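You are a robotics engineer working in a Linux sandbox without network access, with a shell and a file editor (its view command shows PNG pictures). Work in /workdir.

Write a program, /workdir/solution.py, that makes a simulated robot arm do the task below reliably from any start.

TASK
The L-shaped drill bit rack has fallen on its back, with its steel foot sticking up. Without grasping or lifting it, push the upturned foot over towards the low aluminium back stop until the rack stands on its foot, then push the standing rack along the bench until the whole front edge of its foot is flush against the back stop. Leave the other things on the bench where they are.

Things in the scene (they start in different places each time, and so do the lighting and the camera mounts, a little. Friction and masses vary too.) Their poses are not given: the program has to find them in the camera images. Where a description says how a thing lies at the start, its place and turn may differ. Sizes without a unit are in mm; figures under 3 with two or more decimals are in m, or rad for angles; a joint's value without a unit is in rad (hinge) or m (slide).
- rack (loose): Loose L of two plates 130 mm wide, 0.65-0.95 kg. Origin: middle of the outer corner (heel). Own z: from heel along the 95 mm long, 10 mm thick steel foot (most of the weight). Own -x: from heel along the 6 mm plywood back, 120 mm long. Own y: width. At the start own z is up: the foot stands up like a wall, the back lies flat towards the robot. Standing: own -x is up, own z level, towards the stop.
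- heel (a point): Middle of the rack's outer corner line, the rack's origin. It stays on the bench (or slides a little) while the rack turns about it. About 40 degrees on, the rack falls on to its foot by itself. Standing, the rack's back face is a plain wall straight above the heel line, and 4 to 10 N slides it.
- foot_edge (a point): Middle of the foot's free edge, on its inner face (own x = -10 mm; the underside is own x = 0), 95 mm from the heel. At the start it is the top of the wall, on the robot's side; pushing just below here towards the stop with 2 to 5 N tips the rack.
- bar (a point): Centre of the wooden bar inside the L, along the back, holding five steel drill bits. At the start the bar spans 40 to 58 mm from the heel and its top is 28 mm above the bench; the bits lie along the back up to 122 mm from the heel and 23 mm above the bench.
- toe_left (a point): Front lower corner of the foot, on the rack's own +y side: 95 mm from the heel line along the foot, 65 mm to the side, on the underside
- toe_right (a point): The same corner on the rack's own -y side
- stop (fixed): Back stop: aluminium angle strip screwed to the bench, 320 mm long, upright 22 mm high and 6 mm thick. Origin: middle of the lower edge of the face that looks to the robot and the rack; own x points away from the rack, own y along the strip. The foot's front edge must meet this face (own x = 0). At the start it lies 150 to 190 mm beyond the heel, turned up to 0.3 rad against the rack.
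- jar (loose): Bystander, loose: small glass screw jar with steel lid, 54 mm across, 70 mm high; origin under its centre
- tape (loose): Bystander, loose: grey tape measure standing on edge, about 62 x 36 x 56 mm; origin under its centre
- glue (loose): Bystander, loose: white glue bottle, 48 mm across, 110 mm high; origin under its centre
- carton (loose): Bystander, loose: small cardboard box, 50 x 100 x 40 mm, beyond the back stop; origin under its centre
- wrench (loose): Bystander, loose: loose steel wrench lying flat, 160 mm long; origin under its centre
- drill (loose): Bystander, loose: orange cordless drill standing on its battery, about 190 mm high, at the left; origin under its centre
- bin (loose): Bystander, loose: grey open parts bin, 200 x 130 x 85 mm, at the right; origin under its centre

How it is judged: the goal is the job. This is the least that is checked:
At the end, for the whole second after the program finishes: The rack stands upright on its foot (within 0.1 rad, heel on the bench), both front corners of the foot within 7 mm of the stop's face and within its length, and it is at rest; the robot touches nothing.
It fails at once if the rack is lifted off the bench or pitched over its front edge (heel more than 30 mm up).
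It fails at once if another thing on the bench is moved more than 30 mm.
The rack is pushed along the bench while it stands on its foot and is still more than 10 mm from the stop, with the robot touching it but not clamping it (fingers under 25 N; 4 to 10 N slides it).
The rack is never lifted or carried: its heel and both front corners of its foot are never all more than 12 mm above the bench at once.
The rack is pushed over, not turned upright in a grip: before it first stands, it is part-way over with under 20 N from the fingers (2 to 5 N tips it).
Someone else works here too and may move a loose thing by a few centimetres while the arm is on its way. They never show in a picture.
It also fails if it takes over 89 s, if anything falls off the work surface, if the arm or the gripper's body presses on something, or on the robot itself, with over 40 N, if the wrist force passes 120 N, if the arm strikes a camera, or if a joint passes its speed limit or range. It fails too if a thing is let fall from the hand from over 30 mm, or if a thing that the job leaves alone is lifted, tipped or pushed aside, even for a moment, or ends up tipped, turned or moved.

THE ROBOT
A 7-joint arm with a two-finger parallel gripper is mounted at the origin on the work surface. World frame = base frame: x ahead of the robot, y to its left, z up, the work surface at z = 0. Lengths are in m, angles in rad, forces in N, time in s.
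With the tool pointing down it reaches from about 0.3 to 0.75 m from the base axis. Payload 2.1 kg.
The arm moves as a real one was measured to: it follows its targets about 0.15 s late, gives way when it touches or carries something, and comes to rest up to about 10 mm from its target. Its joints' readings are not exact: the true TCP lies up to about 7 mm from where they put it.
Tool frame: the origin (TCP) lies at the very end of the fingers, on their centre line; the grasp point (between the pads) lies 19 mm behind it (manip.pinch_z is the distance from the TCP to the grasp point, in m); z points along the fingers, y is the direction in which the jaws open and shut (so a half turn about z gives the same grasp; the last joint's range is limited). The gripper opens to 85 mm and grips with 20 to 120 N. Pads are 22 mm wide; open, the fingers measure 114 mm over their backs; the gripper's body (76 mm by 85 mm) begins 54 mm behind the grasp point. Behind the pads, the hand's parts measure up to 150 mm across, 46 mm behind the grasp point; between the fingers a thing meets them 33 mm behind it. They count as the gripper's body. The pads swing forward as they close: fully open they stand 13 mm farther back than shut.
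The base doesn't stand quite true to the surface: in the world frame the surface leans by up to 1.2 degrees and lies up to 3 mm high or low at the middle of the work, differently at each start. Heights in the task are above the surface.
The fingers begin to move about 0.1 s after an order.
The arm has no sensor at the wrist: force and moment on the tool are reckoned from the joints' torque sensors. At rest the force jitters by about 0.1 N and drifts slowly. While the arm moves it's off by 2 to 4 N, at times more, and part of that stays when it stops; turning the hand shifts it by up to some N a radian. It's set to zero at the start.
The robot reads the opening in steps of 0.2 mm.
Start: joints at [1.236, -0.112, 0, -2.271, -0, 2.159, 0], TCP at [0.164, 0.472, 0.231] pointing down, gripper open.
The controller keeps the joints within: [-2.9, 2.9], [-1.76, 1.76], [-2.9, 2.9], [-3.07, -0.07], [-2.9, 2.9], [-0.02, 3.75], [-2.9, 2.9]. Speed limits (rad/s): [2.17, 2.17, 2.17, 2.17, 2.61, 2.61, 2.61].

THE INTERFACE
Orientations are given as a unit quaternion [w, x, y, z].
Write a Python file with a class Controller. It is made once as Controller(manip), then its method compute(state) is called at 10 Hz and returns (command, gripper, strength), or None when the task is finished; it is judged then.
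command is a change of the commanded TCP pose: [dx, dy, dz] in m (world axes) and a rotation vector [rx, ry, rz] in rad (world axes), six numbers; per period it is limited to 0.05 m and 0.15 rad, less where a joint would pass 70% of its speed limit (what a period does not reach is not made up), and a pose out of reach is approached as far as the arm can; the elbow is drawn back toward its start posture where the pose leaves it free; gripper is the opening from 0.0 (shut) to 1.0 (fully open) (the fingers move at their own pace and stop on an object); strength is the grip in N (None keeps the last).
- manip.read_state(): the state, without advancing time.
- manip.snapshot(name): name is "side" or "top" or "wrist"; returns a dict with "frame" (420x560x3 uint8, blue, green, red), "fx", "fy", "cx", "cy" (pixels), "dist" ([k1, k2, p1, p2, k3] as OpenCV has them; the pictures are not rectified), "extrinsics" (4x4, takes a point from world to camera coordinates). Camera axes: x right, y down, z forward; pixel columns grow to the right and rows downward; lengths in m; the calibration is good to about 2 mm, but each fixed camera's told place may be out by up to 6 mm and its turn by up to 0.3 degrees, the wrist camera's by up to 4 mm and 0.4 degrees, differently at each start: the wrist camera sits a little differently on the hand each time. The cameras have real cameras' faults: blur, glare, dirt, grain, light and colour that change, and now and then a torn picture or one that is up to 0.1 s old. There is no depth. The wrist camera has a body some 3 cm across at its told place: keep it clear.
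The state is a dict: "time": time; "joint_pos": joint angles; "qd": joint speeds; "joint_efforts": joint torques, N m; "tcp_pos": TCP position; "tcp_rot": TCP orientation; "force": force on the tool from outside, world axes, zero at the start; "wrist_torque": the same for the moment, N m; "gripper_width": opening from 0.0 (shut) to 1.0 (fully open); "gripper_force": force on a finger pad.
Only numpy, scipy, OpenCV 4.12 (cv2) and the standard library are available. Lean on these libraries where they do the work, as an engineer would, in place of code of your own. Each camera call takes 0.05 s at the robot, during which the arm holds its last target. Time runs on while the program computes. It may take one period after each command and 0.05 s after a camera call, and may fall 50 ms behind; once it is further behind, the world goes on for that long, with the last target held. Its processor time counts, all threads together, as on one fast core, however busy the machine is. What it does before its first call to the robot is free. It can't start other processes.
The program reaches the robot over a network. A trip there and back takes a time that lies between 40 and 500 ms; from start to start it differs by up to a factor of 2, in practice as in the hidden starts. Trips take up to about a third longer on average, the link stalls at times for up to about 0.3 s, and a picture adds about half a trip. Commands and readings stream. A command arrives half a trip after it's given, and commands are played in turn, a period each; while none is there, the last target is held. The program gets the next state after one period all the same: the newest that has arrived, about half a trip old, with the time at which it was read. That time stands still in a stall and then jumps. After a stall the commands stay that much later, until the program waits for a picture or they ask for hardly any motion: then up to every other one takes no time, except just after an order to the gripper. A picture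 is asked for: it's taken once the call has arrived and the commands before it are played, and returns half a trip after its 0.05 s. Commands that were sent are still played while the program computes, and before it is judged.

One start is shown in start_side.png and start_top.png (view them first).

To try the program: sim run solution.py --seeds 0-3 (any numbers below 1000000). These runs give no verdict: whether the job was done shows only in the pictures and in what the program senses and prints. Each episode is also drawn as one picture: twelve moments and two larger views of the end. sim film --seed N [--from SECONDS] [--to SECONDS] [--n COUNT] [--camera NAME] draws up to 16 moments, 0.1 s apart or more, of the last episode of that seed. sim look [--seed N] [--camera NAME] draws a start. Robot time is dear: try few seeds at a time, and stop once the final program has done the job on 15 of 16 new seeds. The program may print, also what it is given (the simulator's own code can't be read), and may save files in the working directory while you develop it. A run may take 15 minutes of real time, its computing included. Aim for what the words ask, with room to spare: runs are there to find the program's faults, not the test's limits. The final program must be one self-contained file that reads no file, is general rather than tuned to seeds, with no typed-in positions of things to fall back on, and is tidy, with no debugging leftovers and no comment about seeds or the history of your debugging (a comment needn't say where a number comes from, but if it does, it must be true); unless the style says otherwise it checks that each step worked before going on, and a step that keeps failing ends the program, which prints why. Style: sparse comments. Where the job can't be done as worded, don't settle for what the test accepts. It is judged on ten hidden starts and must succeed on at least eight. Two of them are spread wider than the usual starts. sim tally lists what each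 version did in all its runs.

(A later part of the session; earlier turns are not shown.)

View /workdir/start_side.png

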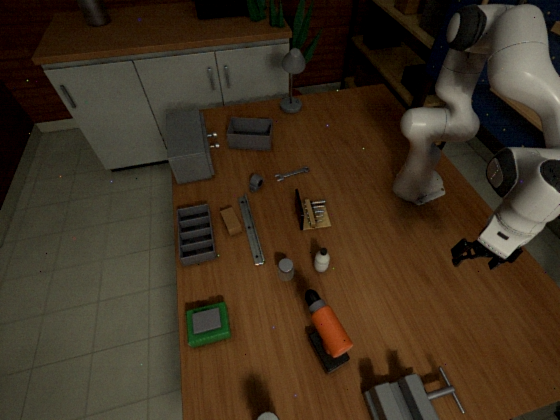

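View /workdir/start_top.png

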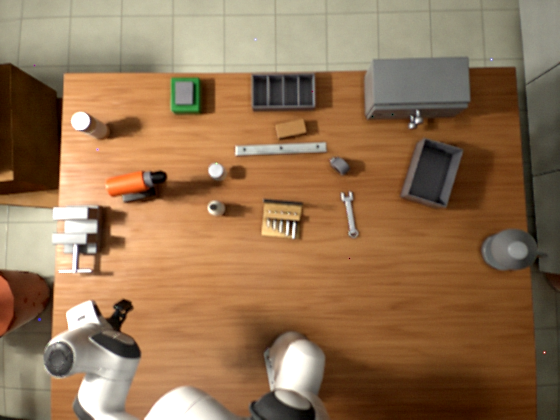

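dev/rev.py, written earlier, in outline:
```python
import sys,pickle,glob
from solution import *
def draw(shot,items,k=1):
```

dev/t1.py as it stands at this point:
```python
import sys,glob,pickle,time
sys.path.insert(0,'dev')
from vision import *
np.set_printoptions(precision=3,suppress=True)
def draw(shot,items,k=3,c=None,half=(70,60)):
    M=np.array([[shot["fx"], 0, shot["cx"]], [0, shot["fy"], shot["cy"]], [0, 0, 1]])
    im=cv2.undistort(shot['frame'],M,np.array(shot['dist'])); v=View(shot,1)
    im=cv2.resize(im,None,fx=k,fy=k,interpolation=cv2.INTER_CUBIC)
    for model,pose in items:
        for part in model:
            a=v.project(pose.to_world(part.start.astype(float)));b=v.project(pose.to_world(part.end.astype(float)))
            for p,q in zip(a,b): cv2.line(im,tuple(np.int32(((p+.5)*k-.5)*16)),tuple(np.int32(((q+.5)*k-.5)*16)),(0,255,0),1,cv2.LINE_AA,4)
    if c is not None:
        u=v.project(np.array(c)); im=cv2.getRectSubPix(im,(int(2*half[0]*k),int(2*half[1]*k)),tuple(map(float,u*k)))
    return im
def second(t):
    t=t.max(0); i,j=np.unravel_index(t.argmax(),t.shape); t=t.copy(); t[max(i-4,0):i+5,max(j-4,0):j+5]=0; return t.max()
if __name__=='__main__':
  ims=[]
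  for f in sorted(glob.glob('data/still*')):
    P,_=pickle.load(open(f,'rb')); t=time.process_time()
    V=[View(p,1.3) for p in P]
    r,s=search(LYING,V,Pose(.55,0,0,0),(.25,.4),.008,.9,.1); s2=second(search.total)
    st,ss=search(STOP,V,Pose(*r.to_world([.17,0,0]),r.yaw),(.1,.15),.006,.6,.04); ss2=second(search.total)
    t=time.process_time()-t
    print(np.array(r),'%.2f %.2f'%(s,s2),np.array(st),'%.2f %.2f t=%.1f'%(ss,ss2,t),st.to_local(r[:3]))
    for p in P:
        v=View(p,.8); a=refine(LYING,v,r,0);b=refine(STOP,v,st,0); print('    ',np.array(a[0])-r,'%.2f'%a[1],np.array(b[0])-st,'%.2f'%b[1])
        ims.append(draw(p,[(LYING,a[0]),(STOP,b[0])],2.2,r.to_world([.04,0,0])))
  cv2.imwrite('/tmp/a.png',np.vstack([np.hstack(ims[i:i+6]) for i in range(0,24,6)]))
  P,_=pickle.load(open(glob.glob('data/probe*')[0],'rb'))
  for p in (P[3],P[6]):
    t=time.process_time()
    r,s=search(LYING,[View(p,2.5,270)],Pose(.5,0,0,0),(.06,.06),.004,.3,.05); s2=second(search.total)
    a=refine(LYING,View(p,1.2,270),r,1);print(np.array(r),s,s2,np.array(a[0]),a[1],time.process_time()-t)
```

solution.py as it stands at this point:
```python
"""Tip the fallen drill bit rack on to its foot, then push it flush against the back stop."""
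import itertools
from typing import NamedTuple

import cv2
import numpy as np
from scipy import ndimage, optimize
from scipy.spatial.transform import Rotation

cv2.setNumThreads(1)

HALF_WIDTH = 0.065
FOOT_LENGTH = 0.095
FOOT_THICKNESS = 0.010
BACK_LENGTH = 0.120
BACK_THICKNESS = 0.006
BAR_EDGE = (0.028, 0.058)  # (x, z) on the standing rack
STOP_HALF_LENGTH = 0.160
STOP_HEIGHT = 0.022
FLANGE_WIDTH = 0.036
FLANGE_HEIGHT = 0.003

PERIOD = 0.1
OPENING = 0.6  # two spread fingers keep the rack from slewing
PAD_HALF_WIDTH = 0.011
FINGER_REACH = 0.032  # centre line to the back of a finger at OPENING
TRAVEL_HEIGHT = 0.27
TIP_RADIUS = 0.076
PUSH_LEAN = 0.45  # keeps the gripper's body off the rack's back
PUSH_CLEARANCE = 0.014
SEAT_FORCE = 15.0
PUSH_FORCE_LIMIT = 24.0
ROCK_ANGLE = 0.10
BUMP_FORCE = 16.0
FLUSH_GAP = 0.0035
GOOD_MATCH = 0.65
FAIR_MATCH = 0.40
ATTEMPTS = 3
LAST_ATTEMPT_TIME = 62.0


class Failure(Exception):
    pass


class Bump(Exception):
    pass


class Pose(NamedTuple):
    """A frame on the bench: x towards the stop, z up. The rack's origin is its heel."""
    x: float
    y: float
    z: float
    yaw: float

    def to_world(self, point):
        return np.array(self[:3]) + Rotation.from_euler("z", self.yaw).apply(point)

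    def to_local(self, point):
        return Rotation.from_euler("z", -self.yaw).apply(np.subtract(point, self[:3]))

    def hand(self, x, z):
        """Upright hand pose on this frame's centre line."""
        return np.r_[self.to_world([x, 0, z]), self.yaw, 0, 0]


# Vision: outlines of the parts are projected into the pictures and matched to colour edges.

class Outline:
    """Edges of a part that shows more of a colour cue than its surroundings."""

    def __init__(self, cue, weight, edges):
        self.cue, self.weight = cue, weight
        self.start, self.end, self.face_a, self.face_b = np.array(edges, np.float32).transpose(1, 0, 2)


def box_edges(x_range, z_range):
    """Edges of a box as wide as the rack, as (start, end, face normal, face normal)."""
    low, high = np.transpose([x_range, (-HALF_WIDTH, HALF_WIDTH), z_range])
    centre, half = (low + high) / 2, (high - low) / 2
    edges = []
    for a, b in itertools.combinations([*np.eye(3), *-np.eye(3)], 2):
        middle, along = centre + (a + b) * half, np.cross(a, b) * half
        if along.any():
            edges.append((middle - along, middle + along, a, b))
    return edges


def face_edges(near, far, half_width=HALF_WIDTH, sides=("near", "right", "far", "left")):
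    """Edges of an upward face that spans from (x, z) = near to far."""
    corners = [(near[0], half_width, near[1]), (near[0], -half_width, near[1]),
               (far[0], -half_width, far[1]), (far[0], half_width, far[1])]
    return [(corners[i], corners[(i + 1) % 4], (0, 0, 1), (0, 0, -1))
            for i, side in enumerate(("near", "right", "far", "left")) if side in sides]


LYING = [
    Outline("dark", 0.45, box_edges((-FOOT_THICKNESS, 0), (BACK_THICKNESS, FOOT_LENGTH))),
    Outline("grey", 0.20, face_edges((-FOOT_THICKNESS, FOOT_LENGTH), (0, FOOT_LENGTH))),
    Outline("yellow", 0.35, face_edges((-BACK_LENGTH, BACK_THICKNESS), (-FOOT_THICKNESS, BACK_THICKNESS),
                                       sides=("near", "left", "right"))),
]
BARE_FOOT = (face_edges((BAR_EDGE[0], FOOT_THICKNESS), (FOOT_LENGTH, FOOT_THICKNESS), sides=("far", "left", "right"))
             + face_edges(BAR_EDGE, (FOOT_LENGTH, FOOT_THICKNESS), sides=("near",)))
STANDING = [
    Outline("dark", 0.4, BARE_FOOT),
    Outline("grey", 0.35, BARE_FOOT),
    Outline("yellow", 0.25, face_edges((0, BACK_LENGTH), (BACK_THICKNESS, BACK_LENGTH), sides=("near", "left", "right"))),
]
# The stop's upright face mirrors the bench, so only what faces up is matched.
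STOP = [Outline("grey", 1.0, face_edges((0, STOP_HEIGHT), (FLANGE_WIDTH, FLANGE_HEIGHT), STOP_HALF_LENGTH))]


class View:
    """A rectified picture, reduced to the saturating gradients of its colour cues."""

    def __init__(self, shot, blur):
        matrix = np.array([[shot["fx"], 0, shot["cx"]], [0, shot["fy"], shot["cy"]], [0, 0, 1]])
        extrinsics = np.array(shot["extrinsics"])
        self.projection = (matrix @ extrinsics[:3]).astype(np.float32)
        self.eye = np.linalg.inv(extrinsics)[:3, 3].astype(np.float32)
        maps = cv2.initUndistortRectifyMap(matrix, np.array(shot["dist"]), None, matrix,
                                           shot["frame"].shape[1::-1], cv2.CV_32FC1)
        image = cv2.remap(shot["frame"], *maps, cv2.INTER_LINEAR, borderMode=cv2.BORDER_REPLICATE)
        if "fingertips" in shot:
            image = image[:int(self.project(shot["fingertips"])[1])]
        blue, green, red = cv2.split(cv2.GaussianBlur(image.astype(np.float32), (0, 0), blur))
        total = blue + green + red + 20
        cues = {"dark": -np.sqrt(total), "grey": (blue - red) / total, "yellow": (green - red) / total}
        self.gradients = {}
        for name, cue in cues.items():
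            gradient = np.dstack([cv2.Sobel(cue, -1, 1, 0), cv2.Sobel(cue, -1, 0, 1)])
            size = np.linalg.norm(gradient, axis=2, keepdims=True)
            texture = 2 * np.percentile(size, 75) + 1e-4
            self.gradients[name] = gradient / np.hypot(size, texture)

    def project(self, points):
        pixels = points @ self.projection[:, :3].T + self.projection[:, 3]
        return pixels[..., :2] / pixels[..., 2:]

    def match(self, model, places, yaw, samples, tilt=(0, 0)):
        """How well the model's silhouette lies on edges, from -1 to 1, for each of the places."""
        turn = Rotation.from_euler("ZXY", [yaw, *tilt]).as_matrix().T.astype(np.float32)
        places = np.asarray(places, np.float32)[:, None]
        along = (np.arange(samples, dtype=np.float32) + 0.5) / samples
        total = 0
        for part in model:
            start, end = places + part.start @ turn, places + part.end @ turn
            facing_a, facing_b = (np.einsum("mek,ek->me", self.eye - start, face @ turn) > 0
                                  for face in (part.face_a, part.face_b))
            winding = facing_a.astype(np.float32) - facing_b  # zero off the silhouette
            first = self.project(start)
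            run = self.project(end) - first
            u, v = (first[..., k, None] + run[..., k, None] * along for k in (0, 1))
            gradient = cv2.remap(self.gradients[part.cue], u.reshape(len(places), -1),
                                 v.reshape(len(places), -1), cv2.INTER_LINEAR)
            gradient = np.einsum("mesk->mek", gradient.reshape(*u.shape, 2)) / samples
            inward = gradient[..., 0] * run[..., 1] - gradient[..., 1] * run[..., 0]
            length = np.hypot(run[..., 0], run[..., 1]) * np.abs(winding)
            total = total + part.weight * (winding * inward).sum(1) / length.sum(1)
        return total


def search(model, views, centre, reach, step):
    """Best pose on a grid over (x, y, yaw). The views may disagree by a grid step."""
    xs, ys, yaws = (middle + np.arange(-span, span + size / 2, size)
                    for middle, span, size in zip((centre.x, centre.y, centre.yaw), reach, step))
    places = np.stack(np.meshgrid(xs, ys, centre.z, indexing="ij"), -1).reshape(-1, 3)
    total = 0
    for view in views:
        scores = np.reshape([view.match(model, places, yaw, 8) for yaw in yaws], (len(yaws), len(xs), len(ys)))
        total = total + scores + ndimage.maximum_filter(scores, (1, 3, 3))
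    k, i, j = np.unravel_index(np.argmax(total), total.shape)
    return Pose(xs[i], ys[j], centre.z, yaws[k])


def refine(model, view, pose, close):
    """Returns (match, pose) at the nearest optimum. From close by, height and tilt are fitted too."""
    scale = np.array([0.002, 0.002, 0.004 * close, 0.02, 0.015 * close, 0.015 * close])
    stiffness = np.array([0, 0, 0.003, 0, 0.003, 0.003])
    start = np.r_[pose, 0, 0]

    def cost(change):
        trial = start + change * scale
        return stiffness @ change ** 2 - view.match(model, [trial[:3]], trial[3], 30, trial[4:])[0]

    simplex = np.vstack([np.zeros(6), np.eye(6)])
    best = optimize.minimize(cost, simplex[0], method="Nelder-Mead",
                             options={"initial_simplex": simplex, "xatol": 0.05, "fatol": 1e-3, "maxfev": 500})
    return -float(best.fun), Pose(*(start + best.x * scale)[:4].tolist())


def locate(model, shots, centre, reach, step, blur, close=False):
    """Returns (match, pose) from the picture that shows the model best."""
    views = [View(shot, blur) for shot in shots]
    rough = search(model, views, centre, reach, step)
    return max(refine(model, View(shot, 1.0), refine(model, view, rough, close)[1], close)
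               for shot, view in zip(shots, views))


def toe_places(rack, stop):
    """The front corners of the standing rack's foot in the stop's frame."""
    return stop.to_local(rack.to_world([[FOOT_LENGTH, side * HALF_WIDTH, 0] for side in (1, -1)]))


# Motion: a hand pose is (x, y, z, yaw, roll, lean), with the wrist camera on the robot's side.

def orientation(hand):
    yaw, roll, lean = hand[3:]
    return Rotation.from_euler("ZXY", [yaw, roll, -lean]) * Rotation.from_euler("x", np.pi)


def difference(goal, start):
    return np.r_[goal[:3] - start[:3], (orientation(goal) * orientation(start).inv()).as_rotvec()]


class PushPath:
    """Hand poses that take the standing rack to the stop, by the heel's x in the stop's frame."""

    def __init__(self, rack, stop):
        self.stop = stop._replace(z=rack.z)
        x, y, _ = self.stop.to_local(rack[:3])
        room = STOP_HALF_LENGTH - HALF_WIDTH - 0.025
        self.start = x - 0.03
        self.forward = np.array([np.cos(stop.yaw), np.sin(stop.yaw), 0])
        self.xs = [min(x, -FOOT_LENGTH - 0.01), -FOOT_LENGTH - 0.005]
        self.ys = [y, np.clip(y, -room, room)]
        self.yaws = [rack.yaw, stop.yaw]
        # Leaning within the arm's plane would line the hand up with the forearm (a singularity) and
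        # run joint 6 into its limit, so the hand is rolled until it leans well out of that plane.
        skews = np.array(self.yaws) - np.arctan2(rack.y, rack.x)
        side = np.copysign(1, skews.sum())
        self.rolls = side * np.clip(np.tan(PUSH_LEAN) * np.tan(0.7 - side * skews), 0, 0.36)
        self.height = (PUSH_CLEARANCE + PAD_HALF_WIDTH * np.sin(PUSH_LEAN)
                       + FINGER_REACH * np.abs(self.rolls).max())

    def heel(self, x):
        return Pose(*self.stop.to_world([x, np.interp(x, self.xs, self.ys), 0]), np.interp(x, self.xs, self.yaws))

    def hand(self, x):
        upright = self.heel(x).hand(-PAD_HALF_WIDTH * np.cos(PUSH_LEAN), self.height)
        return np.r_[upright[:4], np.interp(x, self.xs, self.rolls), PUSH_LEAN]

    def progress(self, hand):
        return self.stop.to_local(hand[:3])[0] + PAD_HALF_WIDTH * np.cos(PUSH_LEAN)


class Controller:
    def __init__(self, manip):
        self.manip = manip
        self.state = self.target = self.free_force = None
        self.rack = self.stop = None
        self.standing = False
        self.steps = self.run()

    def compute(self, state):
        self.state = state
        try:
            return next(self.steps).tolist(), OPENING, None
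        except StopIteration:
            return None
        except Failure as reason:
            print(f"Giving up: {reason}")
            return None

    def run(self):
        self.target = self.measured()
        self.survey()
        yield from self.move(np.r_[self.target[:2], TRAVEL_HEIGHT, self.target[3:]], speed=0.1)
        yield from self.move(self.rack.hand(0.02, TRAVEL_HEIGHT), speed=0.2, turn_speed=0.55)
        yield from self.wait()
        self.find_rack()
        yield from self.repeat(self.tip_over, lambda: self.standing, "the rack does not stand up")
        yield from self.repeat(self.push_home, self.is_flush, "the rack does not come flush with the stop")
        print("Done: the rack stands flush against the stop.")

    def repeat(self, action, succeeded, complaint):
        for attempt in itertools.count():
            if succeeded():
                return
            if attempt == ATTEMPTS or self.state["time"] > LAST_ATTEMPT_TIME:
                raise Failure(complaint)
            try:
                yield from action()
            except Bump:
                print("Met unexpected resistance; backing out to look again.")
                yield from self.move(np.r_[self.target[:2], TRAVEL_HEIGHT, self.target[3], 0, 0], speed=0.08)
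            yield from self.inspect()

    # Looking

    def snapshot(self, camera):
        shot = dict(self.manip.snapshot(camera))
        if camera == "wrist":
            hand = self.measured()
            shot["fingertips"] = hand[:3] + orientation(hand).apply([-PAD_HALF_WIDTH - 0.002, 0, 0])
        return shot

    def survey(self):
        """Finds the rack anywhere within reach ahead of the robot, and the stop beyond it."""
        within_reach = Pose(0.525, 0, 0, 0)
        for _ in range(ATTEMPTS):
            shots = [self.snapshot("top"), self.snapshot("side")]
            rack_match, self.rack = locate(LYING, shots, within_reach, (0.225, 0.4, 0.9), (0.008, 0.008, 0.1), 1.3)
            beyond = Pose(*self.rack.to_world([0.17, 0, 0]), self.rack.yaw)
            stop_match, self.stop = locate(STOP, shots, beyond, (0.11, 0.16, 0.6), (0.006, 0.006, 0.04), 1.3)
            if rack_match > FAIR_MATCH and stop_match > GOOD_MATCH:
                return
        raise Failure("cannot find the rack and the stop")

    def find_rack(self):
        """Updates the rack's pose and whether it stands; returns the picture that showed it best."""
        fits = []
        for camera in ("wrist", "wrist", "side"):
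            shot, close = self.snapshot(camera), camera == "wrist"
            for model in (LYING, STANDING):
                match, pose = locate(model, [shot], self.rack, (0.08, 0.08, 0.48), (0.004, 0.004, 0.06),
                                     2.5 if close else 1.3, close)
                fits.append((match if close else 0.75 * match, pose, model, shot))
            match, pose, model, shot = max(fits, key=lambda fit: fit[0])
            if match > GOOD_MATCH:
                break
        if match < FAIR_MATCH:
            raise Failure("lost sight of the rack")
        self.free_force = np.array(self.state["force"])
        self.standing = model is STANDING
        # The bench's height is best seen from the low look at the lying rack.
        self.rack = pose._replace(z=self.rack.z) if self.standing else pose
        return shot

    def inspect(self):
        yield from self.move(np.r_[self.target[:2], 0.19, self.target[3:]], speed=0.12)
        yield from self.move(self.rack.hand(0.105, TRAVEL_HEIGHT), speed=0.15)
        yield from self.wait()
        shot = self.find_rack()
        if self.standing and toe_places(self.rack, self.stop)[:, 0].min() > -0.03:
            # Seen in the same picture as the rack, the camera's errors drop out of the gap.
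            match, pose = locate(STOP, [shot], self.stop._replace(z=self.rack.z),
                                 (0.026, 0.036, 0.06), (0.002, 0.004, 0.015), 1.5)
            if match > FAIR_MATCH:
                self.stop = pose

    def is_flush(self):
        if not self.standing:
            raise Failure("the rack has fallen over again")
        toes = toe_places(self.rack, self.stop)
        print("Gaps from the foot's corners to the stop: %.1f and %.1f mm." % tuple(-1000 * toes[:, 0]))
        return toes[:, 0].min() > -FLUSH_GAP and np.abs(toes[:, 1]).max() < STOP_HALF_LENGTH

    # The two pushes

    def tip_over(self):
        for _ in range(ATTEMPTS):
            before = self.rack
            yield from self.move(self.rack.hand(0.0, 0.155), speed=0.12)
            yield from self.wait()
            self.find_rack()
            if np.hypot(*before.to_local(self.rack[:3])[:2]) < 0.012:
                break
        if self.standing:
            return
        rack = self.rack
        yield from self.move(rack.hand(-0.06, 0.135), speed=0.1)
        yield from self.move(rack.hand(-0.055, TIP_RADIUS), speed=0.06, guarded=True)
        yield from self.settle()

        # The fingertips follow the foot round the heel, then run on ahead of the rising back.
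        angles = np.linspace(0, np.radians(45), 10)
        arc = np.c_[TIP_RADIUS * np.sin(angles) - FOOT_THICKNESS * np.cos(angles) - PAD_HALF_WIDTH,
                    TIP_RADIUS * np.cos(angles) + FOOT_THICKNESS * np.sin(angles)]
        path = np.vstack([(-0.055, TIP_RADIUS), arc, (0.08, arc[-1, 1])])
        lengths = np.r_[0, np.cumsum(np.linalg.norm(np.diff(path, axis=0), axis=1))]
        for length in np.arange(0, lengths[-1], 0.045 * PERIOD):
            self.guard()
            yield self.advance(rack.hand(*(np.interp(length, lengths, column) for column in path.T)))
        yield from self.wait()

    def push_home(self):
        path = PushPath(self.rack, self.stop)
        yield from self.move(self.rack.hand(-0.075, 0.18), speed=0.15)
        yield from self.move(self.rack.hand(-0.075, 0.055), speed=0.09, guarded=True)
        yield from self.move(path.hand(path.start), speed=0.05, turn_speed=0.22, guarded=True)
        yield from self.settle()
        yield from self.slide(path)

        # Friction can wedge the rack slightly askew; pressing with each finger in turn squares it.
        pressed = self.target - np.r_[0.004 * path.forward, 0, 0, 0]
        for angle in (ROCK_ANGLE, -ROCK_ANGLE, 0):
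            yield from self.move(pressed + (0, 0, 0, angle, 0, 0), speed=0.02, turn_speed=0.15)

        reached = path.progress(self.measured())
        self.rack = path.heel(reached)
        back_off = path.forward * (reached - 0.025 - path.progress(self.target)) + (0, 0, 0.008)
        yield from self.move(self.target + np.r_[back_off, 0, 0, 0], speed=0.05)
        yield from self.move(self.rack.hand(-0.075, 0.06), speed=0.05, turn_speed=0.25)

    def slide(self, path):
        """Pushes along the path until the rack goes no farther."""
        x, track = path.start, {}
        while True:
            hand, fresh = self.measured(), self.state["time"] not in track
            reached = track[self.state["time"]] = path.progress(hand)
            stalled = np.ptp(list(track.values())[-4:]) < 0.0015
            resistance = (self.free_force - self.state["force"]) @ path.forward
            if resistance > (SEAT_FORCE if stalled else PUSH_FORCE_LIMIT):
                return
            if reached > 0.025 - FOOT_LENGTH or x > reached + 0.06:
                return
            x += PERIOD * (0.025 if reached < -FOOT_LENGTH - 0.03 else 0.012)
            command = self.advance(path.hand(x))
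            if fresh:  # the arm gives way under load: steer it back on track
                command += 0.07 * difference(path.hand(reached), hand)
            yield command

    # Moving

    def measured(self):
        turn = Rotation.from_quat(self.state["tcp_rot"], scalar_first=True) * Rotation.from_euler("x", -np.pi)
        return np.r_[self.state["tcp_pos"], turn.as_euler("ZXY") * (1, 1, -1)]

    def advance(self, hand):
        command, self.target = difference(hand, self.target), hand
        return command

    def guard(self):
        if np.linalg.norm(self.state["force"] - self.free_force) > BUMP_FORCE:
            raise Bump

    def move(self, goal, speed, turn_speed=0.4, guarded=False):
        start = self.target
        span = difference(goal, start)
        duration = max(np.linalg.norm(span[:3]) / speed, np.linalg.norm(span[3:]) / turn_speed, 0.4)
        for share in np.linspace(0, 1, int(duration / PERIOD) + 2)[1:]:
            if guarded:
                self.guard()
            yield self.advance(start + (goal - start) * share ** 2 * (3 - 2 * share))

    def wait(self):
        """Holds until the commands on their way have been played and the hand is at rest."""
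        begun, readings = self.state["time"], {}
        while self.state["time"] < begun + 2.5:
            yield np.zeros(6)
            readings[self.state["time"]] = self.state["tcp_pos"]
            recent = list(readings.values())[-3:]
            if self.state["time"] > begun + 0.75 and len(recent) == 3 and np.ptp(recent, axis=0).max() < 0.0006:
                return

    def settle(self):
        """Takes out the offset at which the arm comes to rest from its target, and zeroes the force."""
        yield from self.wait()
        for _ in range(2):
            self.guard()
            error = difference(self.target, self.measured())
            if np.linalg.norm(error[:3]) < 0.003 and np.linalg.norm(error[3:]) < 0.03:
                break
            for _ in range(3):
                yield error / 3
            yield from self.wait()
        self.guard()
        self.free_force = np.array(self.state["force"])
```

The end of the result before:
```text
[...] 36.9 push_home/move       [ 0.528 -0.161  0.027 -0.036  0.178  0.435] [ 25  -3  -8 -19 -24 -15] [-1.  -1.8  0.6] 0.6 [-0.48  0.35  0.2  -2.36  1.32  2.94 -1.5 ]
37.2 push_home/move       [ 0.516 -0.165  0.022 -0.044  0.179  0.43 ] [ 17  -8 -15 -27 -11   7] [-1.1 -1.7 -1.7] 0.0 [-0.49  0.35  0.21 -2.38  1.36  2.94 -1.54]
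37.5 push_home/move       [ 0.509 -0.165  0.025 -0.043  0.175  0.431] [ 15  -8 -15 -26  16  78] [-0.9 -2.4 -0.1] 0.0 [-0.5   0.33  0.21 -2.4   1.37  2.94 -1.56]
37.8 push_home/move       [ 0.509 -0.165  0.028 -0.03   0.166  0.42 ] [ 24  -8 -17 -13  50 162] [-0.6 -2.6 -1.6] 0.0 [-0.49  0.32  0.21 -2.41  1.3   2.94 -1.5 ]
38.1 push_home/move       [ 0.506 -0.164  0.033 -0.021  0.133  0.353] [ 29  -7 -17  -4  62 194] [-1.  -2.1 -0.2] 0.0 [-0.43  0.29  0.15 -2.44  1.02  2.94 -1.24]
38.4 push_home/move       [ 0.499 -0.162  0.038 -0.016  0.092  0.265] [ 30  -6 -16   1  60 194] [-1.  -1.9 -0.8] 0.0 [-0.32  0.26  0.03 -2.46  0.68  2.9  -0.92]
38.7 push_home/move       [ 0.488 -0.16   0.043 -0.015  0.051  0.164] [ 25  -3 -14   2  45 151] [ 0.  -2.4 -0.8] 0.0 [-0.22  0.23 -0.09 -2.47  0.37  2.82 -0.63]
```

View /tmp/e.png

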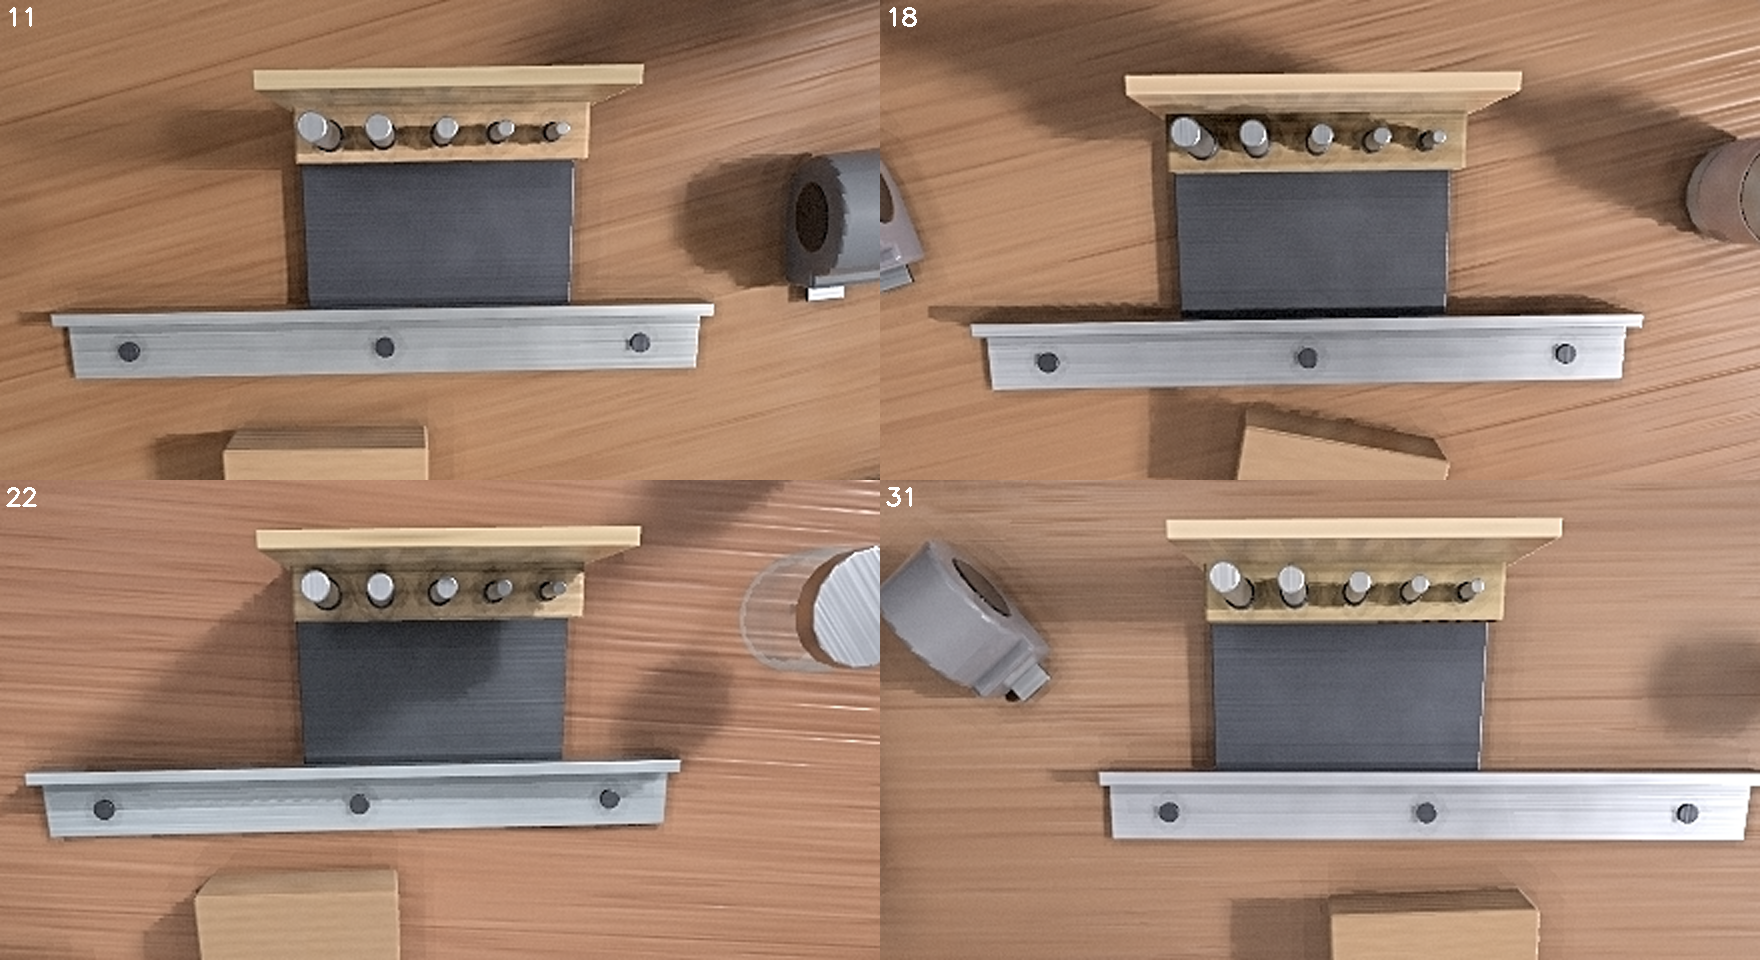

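```bash
cd /workdir; cat > dev/stopfit.py <<'E'
import sys;sys.path[:0]=['dev']
from rev import *
D=[]
for fn in sorted(glob.glob('data/run_*')):
    pics,log,fits=pickle.load(open(fn,'rb'))
    S=[x for x in fits if x[0]=='STOP' and len(x[1])==1 and pics[x[1][0]]['name']=='wrist']
    if S:
        s=S[-1];r=[x for x in fits if x[0]=='STAND' and x[1]==s[1]][0]
        D.append((pics[s[1][0]],Pose(*s[3]),Pose(*r[3])))
def mk(w,h=.003):
    return [Outline('grey',1,face_edges((0,.022),(.006,.022),.16,("near","left","right"))+face_edges((.006,h),(w,h),.16,("far","left","right")))]
for close in (False,True):
  for w in (.034,.036,.038,.04):
    R=[locate(mk(w),[p],s,(.01,.02,.03),(.002,.004,.015),1.5,close) for p,s,r in D]
    print(close,w,np.array([m for m,_ in R]),'dz',np.round([1e3*(q.z-d[2].z) for (_,q),d in zip(R,D)]))
    print('      ',*[np.round(-1e3*toe_places(d[2],q)[:,0],1) for (_,q),d in zip(R,D)])
E
python3 dev/stopfit.py
```

```text
False 0.034 [0.661 0.441 0.599 0.739 0.729 0.544 0.721 0.694] dz [-4. -3.  1. -7. -1. -7. -0. -8.]
       [0.5 0.1] [3.3 1.9] [0.8 3.3] [4.1 6.9] [4.4 2. ] [2.1 6.3] [0.7 1.1] [0.8 1.5]
False 0.036 [0.718 0.526 0.695 0.748 0.703 0.65  0.729 0.752] dz [-4. -3.  1. -7. -1. -7. -0. -8.]
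       [-0.4 -0.9] [1. 1.] [0.3 2.5] [3.1 5.9] [3.4 1.6] [-1.1 -0.4] [0.5 0.8] [-0.6  0.5]
False 0.038 [0.666 0.541 0.73  0.775 0.67  0.781 0.716 0.781] dz [-4. -3.  1. -7. -1. -7. -0. -8.]
       [-2.1 -3.1] [-0.2 -0. ] [-0.5  1.7] [-0.6  4.1] [0.8 0.8] [-3.1 -3.3] [-0.5  0.1] [-1.8 -0.5]
False 0.04 [0.756 0.51  0.73  0.773 0.66  0.807 0.824 0.779] dz [-4. -3.  1. -7. -1. -7. -0. -8.]
       [-3.  -4.5] [-1.7 -1.9] [-1.3  1. ] [-2.   3.4] [-3.1 -3.3] [-3.2 -3.6] [-5.2 -3.9] [-2.2 -0.7]
True 0.034 [0.701 0.502 0.7   0.742 0.731 0.551 0.724 0.774] dz [ 2.  3. 11. -6. -2. -6.  1.  3.]
       [-0.5 -0.9] [1.  1.2] [-0.4  1.8] [4.1 6.8] [4.5 2.2] [1.9 6.3] [0.7 1. ] [-1.8 -0.8]
True 0.036 [0.735 0.563 0.754 0.808 0.707 0.771 0.729 0.812] dz [1. 3. 9. 1. 3. 3. 1. 2.]
       [-1.5 -2. ] [-0.1  0.1] [-1.   1.2] [-1.7  3.2] [2.2 0.5] [-3.6 -4.2] [-0.   0.4] [-3.1 -1.7]
True 0.038 [0.673 0.558 0.768 0.814 0.702 0.818 0.718 0.823] dz [-0.  1.  8.  1.  5.  1. -1.  1.]
       [-3.  -4.1] [-1.  -0.9] [-1.7  0.5] [-2.8  2.3] [-0.8 -0.8] [-4.  -4.3] [-0.4  0.1] [-3.4 -2. ]
True 0.04 [0.765 0.528 0.761 0.809 0.702 0.826 0.824 0.815] dz [ 0.  1.  7.  0.  6. -0.  1.  0.]
       [-3.7 -5.2] [-2.5 -2.7] [-2.4 -0.1] [-3.3  1.9] [-4.4 -4.6] [-4.2 -4.3] [-5.3 -4. ] [-3.9 -2.4]
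```

```bash
cd /workdir; cat > dev/stopfit2.py <<'E'
exec(open('dev/stopfit.py').read().split('for close in')[0])
def mk2(w,b):
    top=face_edges((0,.022),(.006,.022),.16,("near","left","right"));fl=face_edges((.006,.003),(w,.003),.16,("far","left","right"))
    return [Outline('grey',1-b,top+fl),Outline('dark',-b,top+fl)]
for b in (.3,.5):
  for w in (.034,.036,.038,.04):
    R=[locate(mk2(w,b),[p],s,(.01,.02,.03),(.002,.004,.015),1.5,True) for p,s,r in D]
    print(b,w,np.array([m for m,_ in R]),'dz',np.round([1e3*(q.z-d[2].z) for (_,q),d in zip(R,D)]))
    print('      ',*[np.round(-1e3*toe_places(d[2],q)[:,0],1) for (_,q),d in zip(R,D)])
f=[]
for p,s,r in D:
    m,q=locate(mk2(.036,.4),[p],s,(.01,.02,.03),(.002,.004,.015),1.5,True)
    f.append(draw(p,[(mk2(.036,.4)[:1],q),(STANDING[:1],r)],3)[400:680,250:1150])
sheet(f,2)
E
python3 dev/stopfit2.py
```

View /tmp/a.png

```text
0.3 0.034 [0.764 0.555 0.767 0.811 0.76  0.73  0.784 0.81 ] dz [ 1.  3.  9.  1.  6. -0.  0.  2.]
       [-0.3 -0.7] [1.3 1.3] [-0.2  2.1] [-0.5  4.5] [-0.4 -0.3] [-0.5  0.6] [0.1 0.9] [-1.3 -0.2]
0.3 0.036 [0.8   0.624 0.816 0.846 0.774 0.772 0.791 0.846] dz [-0.  2.  9.  0.  5. -0. -1.  1.]
       [-1.3 -1.7] [0.1 0.1] [-0.9  1.2] [-1.3  3.6] [-0.8 -0.8] [-2.1 -1.6] [-0.4  0.2] [-2.8 -1.4]
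0.3 0.038 [0.813 0.624 0.827 0.848 0.752 0.802 0.796 0.853] dz [-1.  1.  8. -0.  4. -1.  1.  0.]
       [-2.3 -3.4] [-1.2 -1. ] [-1.9  0. ] [-2.6  2.5] [-1.5 -1.7] [-3.1 -2.7] [-4.1 -2.7] [-3.3 -2.1]
0.3 0.04 [0.805 0.583 0.811 0.825 0.722 0.792 0.787 0.827] dz [-2.  1.  6. -1.  5. -2. -1. -1.]
       [-3.2 -4.2] [-2.5 -2.6] [-2.5 -0.2] [-3.2  1.7] [-3.5 -3.7] [-3.4 -3.1] [-4.4 -3.1] [-4.1 -2.9]
0.5 0.034 [0.807 0.593 0.813 0.835 0.798 0.791 0.829 0.836] dz [ 0.  2.  9.  1.  6. -1. -0.  2.]
       [-0.4 -0.7] [1.1 1.4] [-0.2  2.1] [-0.3  4.7] [-0.2 -0.3] [-0.4  0.5] [-0.1  0.9] [-1.2 -0. ]
0.5 0.036 [0.844 0.666 0.858 0.872 0.818 0.824 0.837 0.87 ] dz [-1.  2.  8. -0.  5. -1. -1.  1.]
       [-1.2 -1.6] [0.1 0.1] [-0.8  1.4] [-1.3  3.8] [-1.  -1.1] [-1.5 -0.5] [-0.6  0.1] [-2.3 -1.1]
0.5 0.038 [0.852 0.669 0.866 0.872 0.8   0.839 0.821 0.833] dz [-1.  1.  7. -1.  4. -1. -1. -7.]
       [-2.3 -3.1] [-1.2 -1.1] [-2.   0.1] [-2.4  2.6] [-2.  -2.2] [-2.9 -2.6] [-3.5 -2.1] [-2.  -0.7]
0.5 0.04 [0.837 0.623 0.847 0.841 0.766 0.822 0.798 0.816] dz [ -3.   1.   5.  -1.   4.  -2.  -2. -11.]
       [-3.1 -4. ] [-2.6 -2.7] [-2.5 -0.3] [-3.3  1.7] [-3.4 -3.6] [-3.2 -2.8] [-3.9 -2.8] [-2.2 -0.9]
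```

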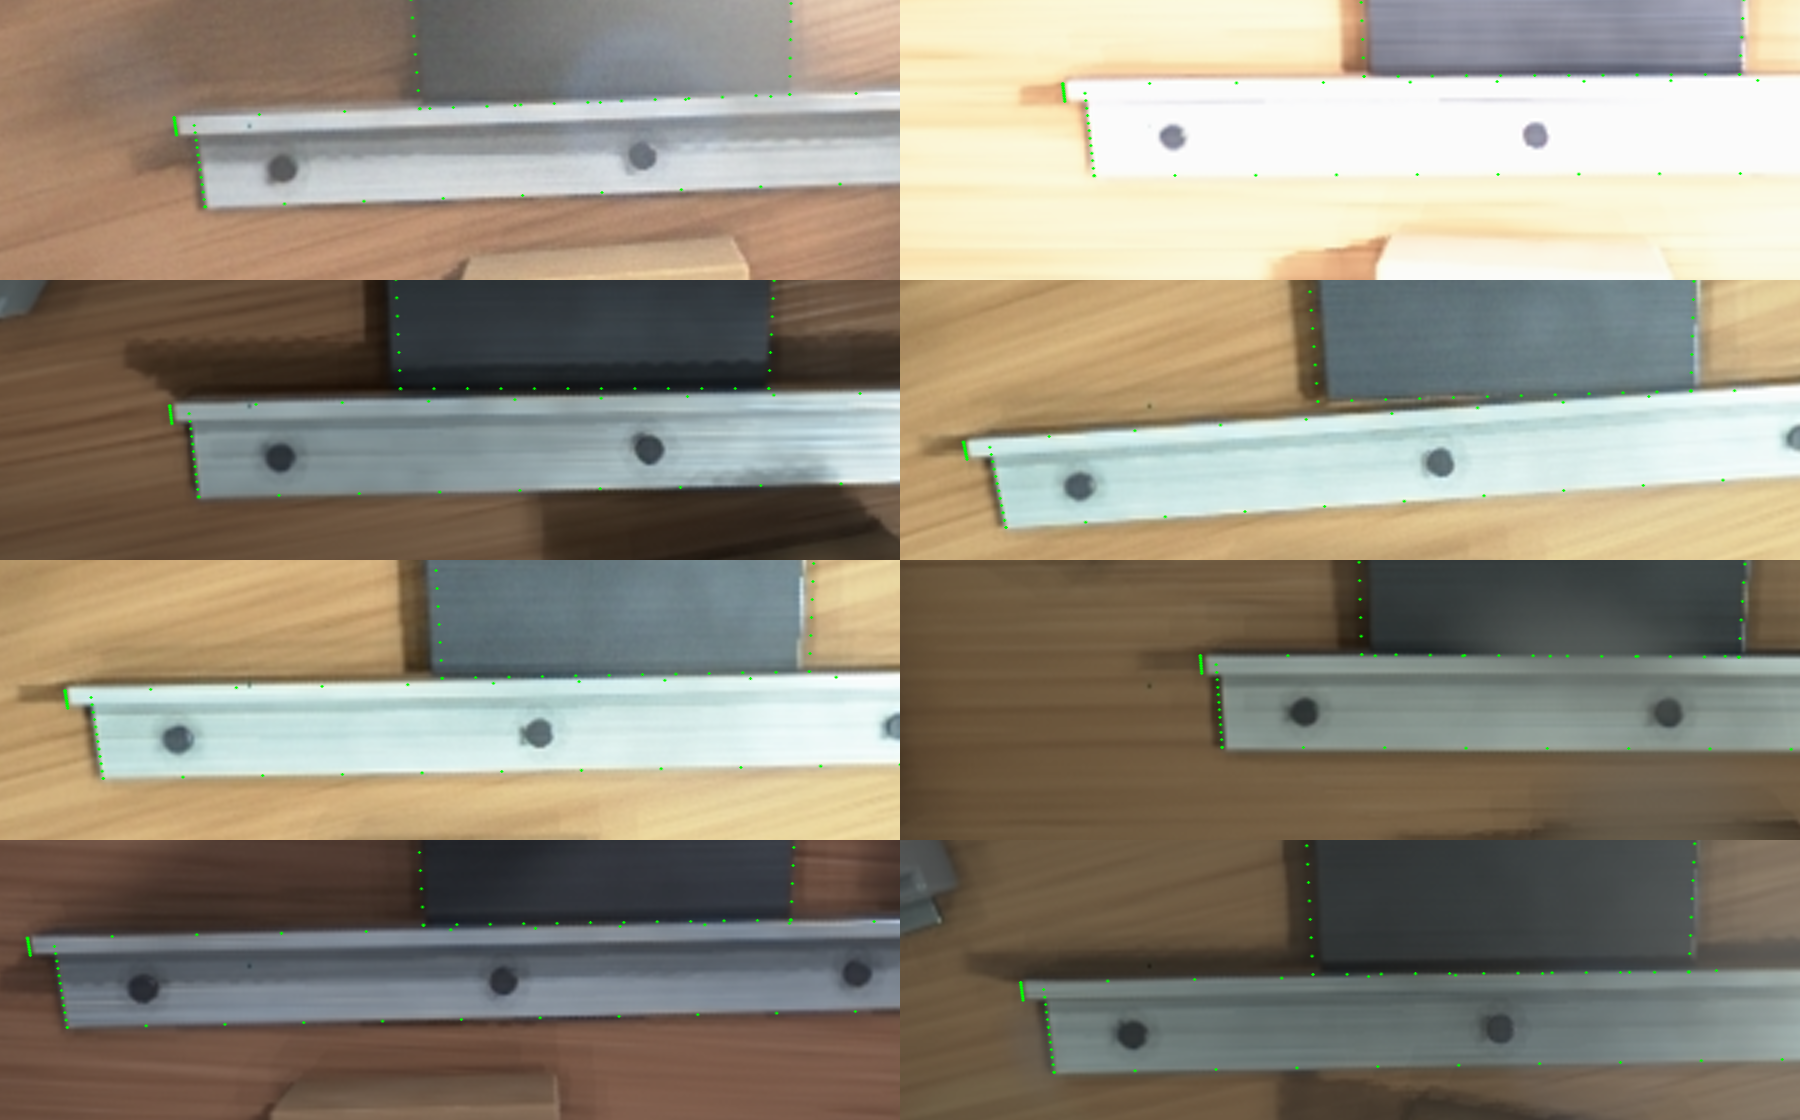

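```bash
cd /workdir; python3 - <<'E'
s=open('solution.py').read()
def rep(a,b):
    global s
    assert s.count(a)==1,a
    s=s.replace(a,b)
rep("STOP_HEIGHT = 0.022\n","STOP_HEIGHT = 0.022\nSTOP_THICKNESS = 0.006\n")
rep("FLUSH_GAP = 0.0035","FLUSH_GAP = 0.003")
a=s.index("def face_edges");b=s.index("class View")
s=s[:a]+'''def face_edges(x_range, z, sides, half_width=HALF_WIDTH):
    """The named edges of a level face, in the same form."""
    near, far = x_range
    corners = [(near, half_width, z), (near, -half_width, z), (far, -half_width, z), (far, half_width, z)]
    return [(corners[i], corners[(i + 1) % 4], (0, 0, 1), (0, 0, -1))
            for i, side in enumerate(("near", "right", "far", "left")) if side in sides.split()]


LYING = [
    Outline("dark", 0.45, box_edges((-FOOT_THICKNESS, 0), (BACK_THICKNESS, FOOT_LENGTH))),
    Outline("grey", 0.20, face_edges((-FOOT_THICKNESS, 0), FOOT_LENGTH, "near right far left")),
    Outline("yellow", 0.35, face_edges((-BACK_LENGTH, -FOOT_THICKNESS), BACK_THICKNESS, "near right left")),
]
BARE_FOOT = (face_edges((BAR_DEPTH, FOOT_LENGTH), FOOT_THICKNESS, "right far left")
             + face_edges((BAR_DEPTH, FOOT_LENGTH), BAR_HEIGHT, "near"))
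STANDING = [
    Outline("dark", 0.40, BARE_FOOT),
    Outline("grey", 0.35, BARE_FOOT),
    Outline("yellow", 0.25, face_edges((0, BACK_THICKNESS), BACK_LENGTH, "near right left")),
]
# The stop's upright face mirrors the bench, so only what faces up is matched.
STOP_TOP = (face_edges((0, STOP_THICKNESS), STOP_HEIGHT, "near right left", STOP_HALF_LENGTH)
            + face_edges((STOP_THICKNESS, FLANGE_WIDTH), FLANGE_HEIGHT, "right far left", STOP_HALF_LENGTH))
STOP = [Outline("grey", 1.0, STOP_TOP)]
STOP_CLOSE = [Outline("grey", 0.5, STOP_TOP), Outline("bright", 0.5, STOP_TOP)]


'''+s[b:]
rep("BAR_EDGE = (0.028, 0.058)  # (x, z) on the standing rack\n","BAR_DEPTH = 0.028\nBAR_HEIGHT = 0.058\n")
rep('''gradient / np.hypot(size, texture)
''','''gradient / np.hypot(size, texture)
        self.gradients["bright"] = -self.gradients["dark"]
''')
rep('''        if "fingertips" in shot:
''','''        self.close = "fingertips" in shot
        if self.close:
''')
rep("def refine(model, view, pose, close):","def refine(model, view, pose):")
rep("0.004 * close, 0.02, 0.015 * close, 0.015 * close","0.004 * view.close, 0.02, 0.015 * view.close, 0.015 * view.close")
rep("step, blur, close=False):","step, blur):")
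rep('''refine(model, view, rough, close)[1], close)
               for shot''','''refine(model, view, rough)[1]) for shot''')
rep("2.5 if close else 1.3, close)","2.5 if close else 1.3)")
rep('''            match, pose = locate(STOP, [shot], self.stop._replace(z=self.rack.z),
''','''            model = STOP_CLOSE if "fingertips" in shot else STOP
            match, pose = locate(model, [shot], self.stop._replace(z=self.rack.z),
''')
rep("0.004 * path.forward","0.005 * path.forward")
open('solution.py','w').write(s)
E
python3 - <<'E'
import sys;sys.path[:0]=['dev']
from rev import *
for f in sorted(glob.glob('data/still*')):
    P,_=pickle.load(open(f,'rb'))
    m,r=locate(LYING,P,Pose(.525,0,0,0),(0.225, 0.4, 0.9), (0.008, 0.008, 0.1), 1.3)
    n,s=locate(STOP,P,Pose(*r.to_world([.17,0,0]),r.yaw),(0.11, 0.16, 0.6), (0.006, 0.006, 0.04), 1.3)
    print('%.2f %.2f'%(m,n),np.array(r),np.array(s))
E
mk(){ cat solution.py dev/tail.py > dev/$1.py; cat >> dev/$1.py <<E
_B2 = Controller
class Controller(_B2):
    n = 0
    def find_rack(s):
        r = super().find_rack(); s.n += 1
        if s.n == 2:
            s.true = s.rack; s.rack = Pose(*s.rack.to_world($2), s.rack.yaw); s.n = 10
        return r
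    def tip_over(s):
        yield from super().tip_over()
E
sed -i 's/if np.hypot(\*before.to_local(self.rack\[:3\])\[:2\]) < 0.012:/if True:/' dev/$1.py; }
mk inj_a "[0.042,0,0]"; mk inj_b "[-0.05,0.03,0]"
sim run dev/inj_a.py --seeds 40 | grep -v "STAND.* 0.[0-4]. \|LYING.* 0.[0-4]. "; sim run dev/inj_b.py --seeds 41 | grep -v "STAND.* 0.[0-4]. \|LYING.* 0.[0-4]. "
```

```text
0.87 0.96 [ 0.485 -0.05   0.     0.019] [ 0.662 -0.044  0.    -0.176]
0.84 0.93 [ 0.49   0.104  0.    -0.415] [ 0.671  0.048  0.    -0.122]
0.70 0.95 [ 0.498  0.178  0.    -0.441] [ 0.665  0.103  0.    -0.236]
0.84 0.92 [ 0.479  0.147  0.    -0.397] [ 0.658  0.134  0.    -0.157]
0.85 0.96 [ 0.454 -0.128  0.     0.307] [ 0.623 -0.106  0.     0.165]
0.86 0.96 [ 0.511  0.055  0.    -0.317] [ 0.679  0.046  0.    -0.229]
0.77 0.96 [ 0.471 -0.049  0.     0.003] [ 0.649 -0.051  0.    -0.067]
0.73 0.95 [ 0.483 -0.146  0.     0.148] [ 0.659 -0.122  0.    -0.075]
0.84 0.96 [ 0.503  0.136  0.    -0.178] [ 0.651  0.101  0.    -0.214]
0.64 0.96 [ 0.477  0.202  0.    -0.418] [ 0.626  0.13   0.    -0.202]
0.85 0.97 [ 0.512  0.036  0.    -0.19 ] [ 0.682 -0.018  0.    -0.216]
0.76 0.94 [ 0.481 -0.015  0.     0.297] [0.659 0.026 0.    0.011]
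seed 40: ran (60.24 s, 4.66 s of it while the program computed)
  peaks (forces smoothed over 0.04 s; joint_speed as a share of its limit): {'wrist_N': 31.25, 'joint_speed': 0.47}
  printed:
    t=0.0 top
    t=0.0 side
        STOP ['top', 'side'] 0.96 [ 0.638 -0.007  0.    -0.215]
    t=5.9 wrist
        LYING ['wrist'] 0.80 [ 0.506  0.055  0.003 -0.294]
    t=8.3 wrist
        LYING ['wrist'] 0.86 [ 0.504  0.058 -0.    -0.297]
    Met unexpected resistance; backing out to look again.
    t=17.5 wrist
    t=17.5 wrist
    t=17.5 side
        LYING ['side'] 0.62 [ 0.491  0.068 -0.    -0.348]
    t=21.9 wrist
        LYING ['wrist'] 0.57 [ 0.502  0.059  0.001 -0.299]
    t=21.9 wrist
        LYING ['wrist'] 0.57 [ 0.502  0.059  0.001 -0.298]
    t=21.9 side
    t=35.0 wrist
    Gaps from the foot's corners to the stop: 39.7 and 50.9 mm.
    t=58.0 wrist
        STAND ['wrist'] 0.87 [ 0.57   0.035 -0.002 -0.213]
        STOP ['wrist'] 0.79 [ 0.656 -0.018 -0.    -0.206]
    Gaps from the foot's corners to the stop: -0.7 and 0.1 mm.
    Done: the rack stands flush against the stop.
    /workdir/data/run_1799214695786.pkl
seed 40 drawn, picture: /workdir/pics/film_23_40.png
1 run
seed 41: ran (56.79 s, 3.31 s of it while the program computed)
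  peaks (forces smoothed over 0.04 s; joint_speed as a share of its limit): {'wrist_N': 27.92, 'joint_speed': 0.48}
  printed:
    t=0.0 top
    t=0.0 side
        LYING ['top', 'side'] 0.84 [ 0.5  -0.04  0.    0.22]
        STOP ['top', 'side'] 0.97 [ 0.652 -0.003  0.     0.161]
    t=6.3 wrist
        LYING ['wrist'] 0.82 [ 0.509 -0.053  0.001  0.232]
    t=8.9 wrist
        LYING ['wrist'] 0.82 [ 0.508 -0.049  0.004  0.238]
    t=20.3 wrist
        LYING ['wrist'] 0.74 [ 0.506 -0.053  0.005  0.236]
    t=23.0 wrist
        LYING ['wrist'] 0.82 [ 0.505 -0.05   0.004  0.243]
    t=32.8 wrist
        STAND ['wrist'] 0.78 [ 0.51  -0.056  0.008  0.236]
    Gaps from the foot's corners to the stop: 59.0 and 49.3 mm.
    t=54.5 wrist
        STAND ['wrist'] 0.76 [ 0.571 -0.042  0.003  0.161]
        STOP ['wrist'] 0.88 [ 0.663 -0.018  0.006  0.177]
    Gaps from the foot's corners to the stop: -1.3 and 0.7 mm.
    Done: the rack stands flush against the stop.
    /workdir/data/run_1799214760790.pkl
seed 41 drawn, picture: /workdir/pics/film_24_41.png
1 run
```

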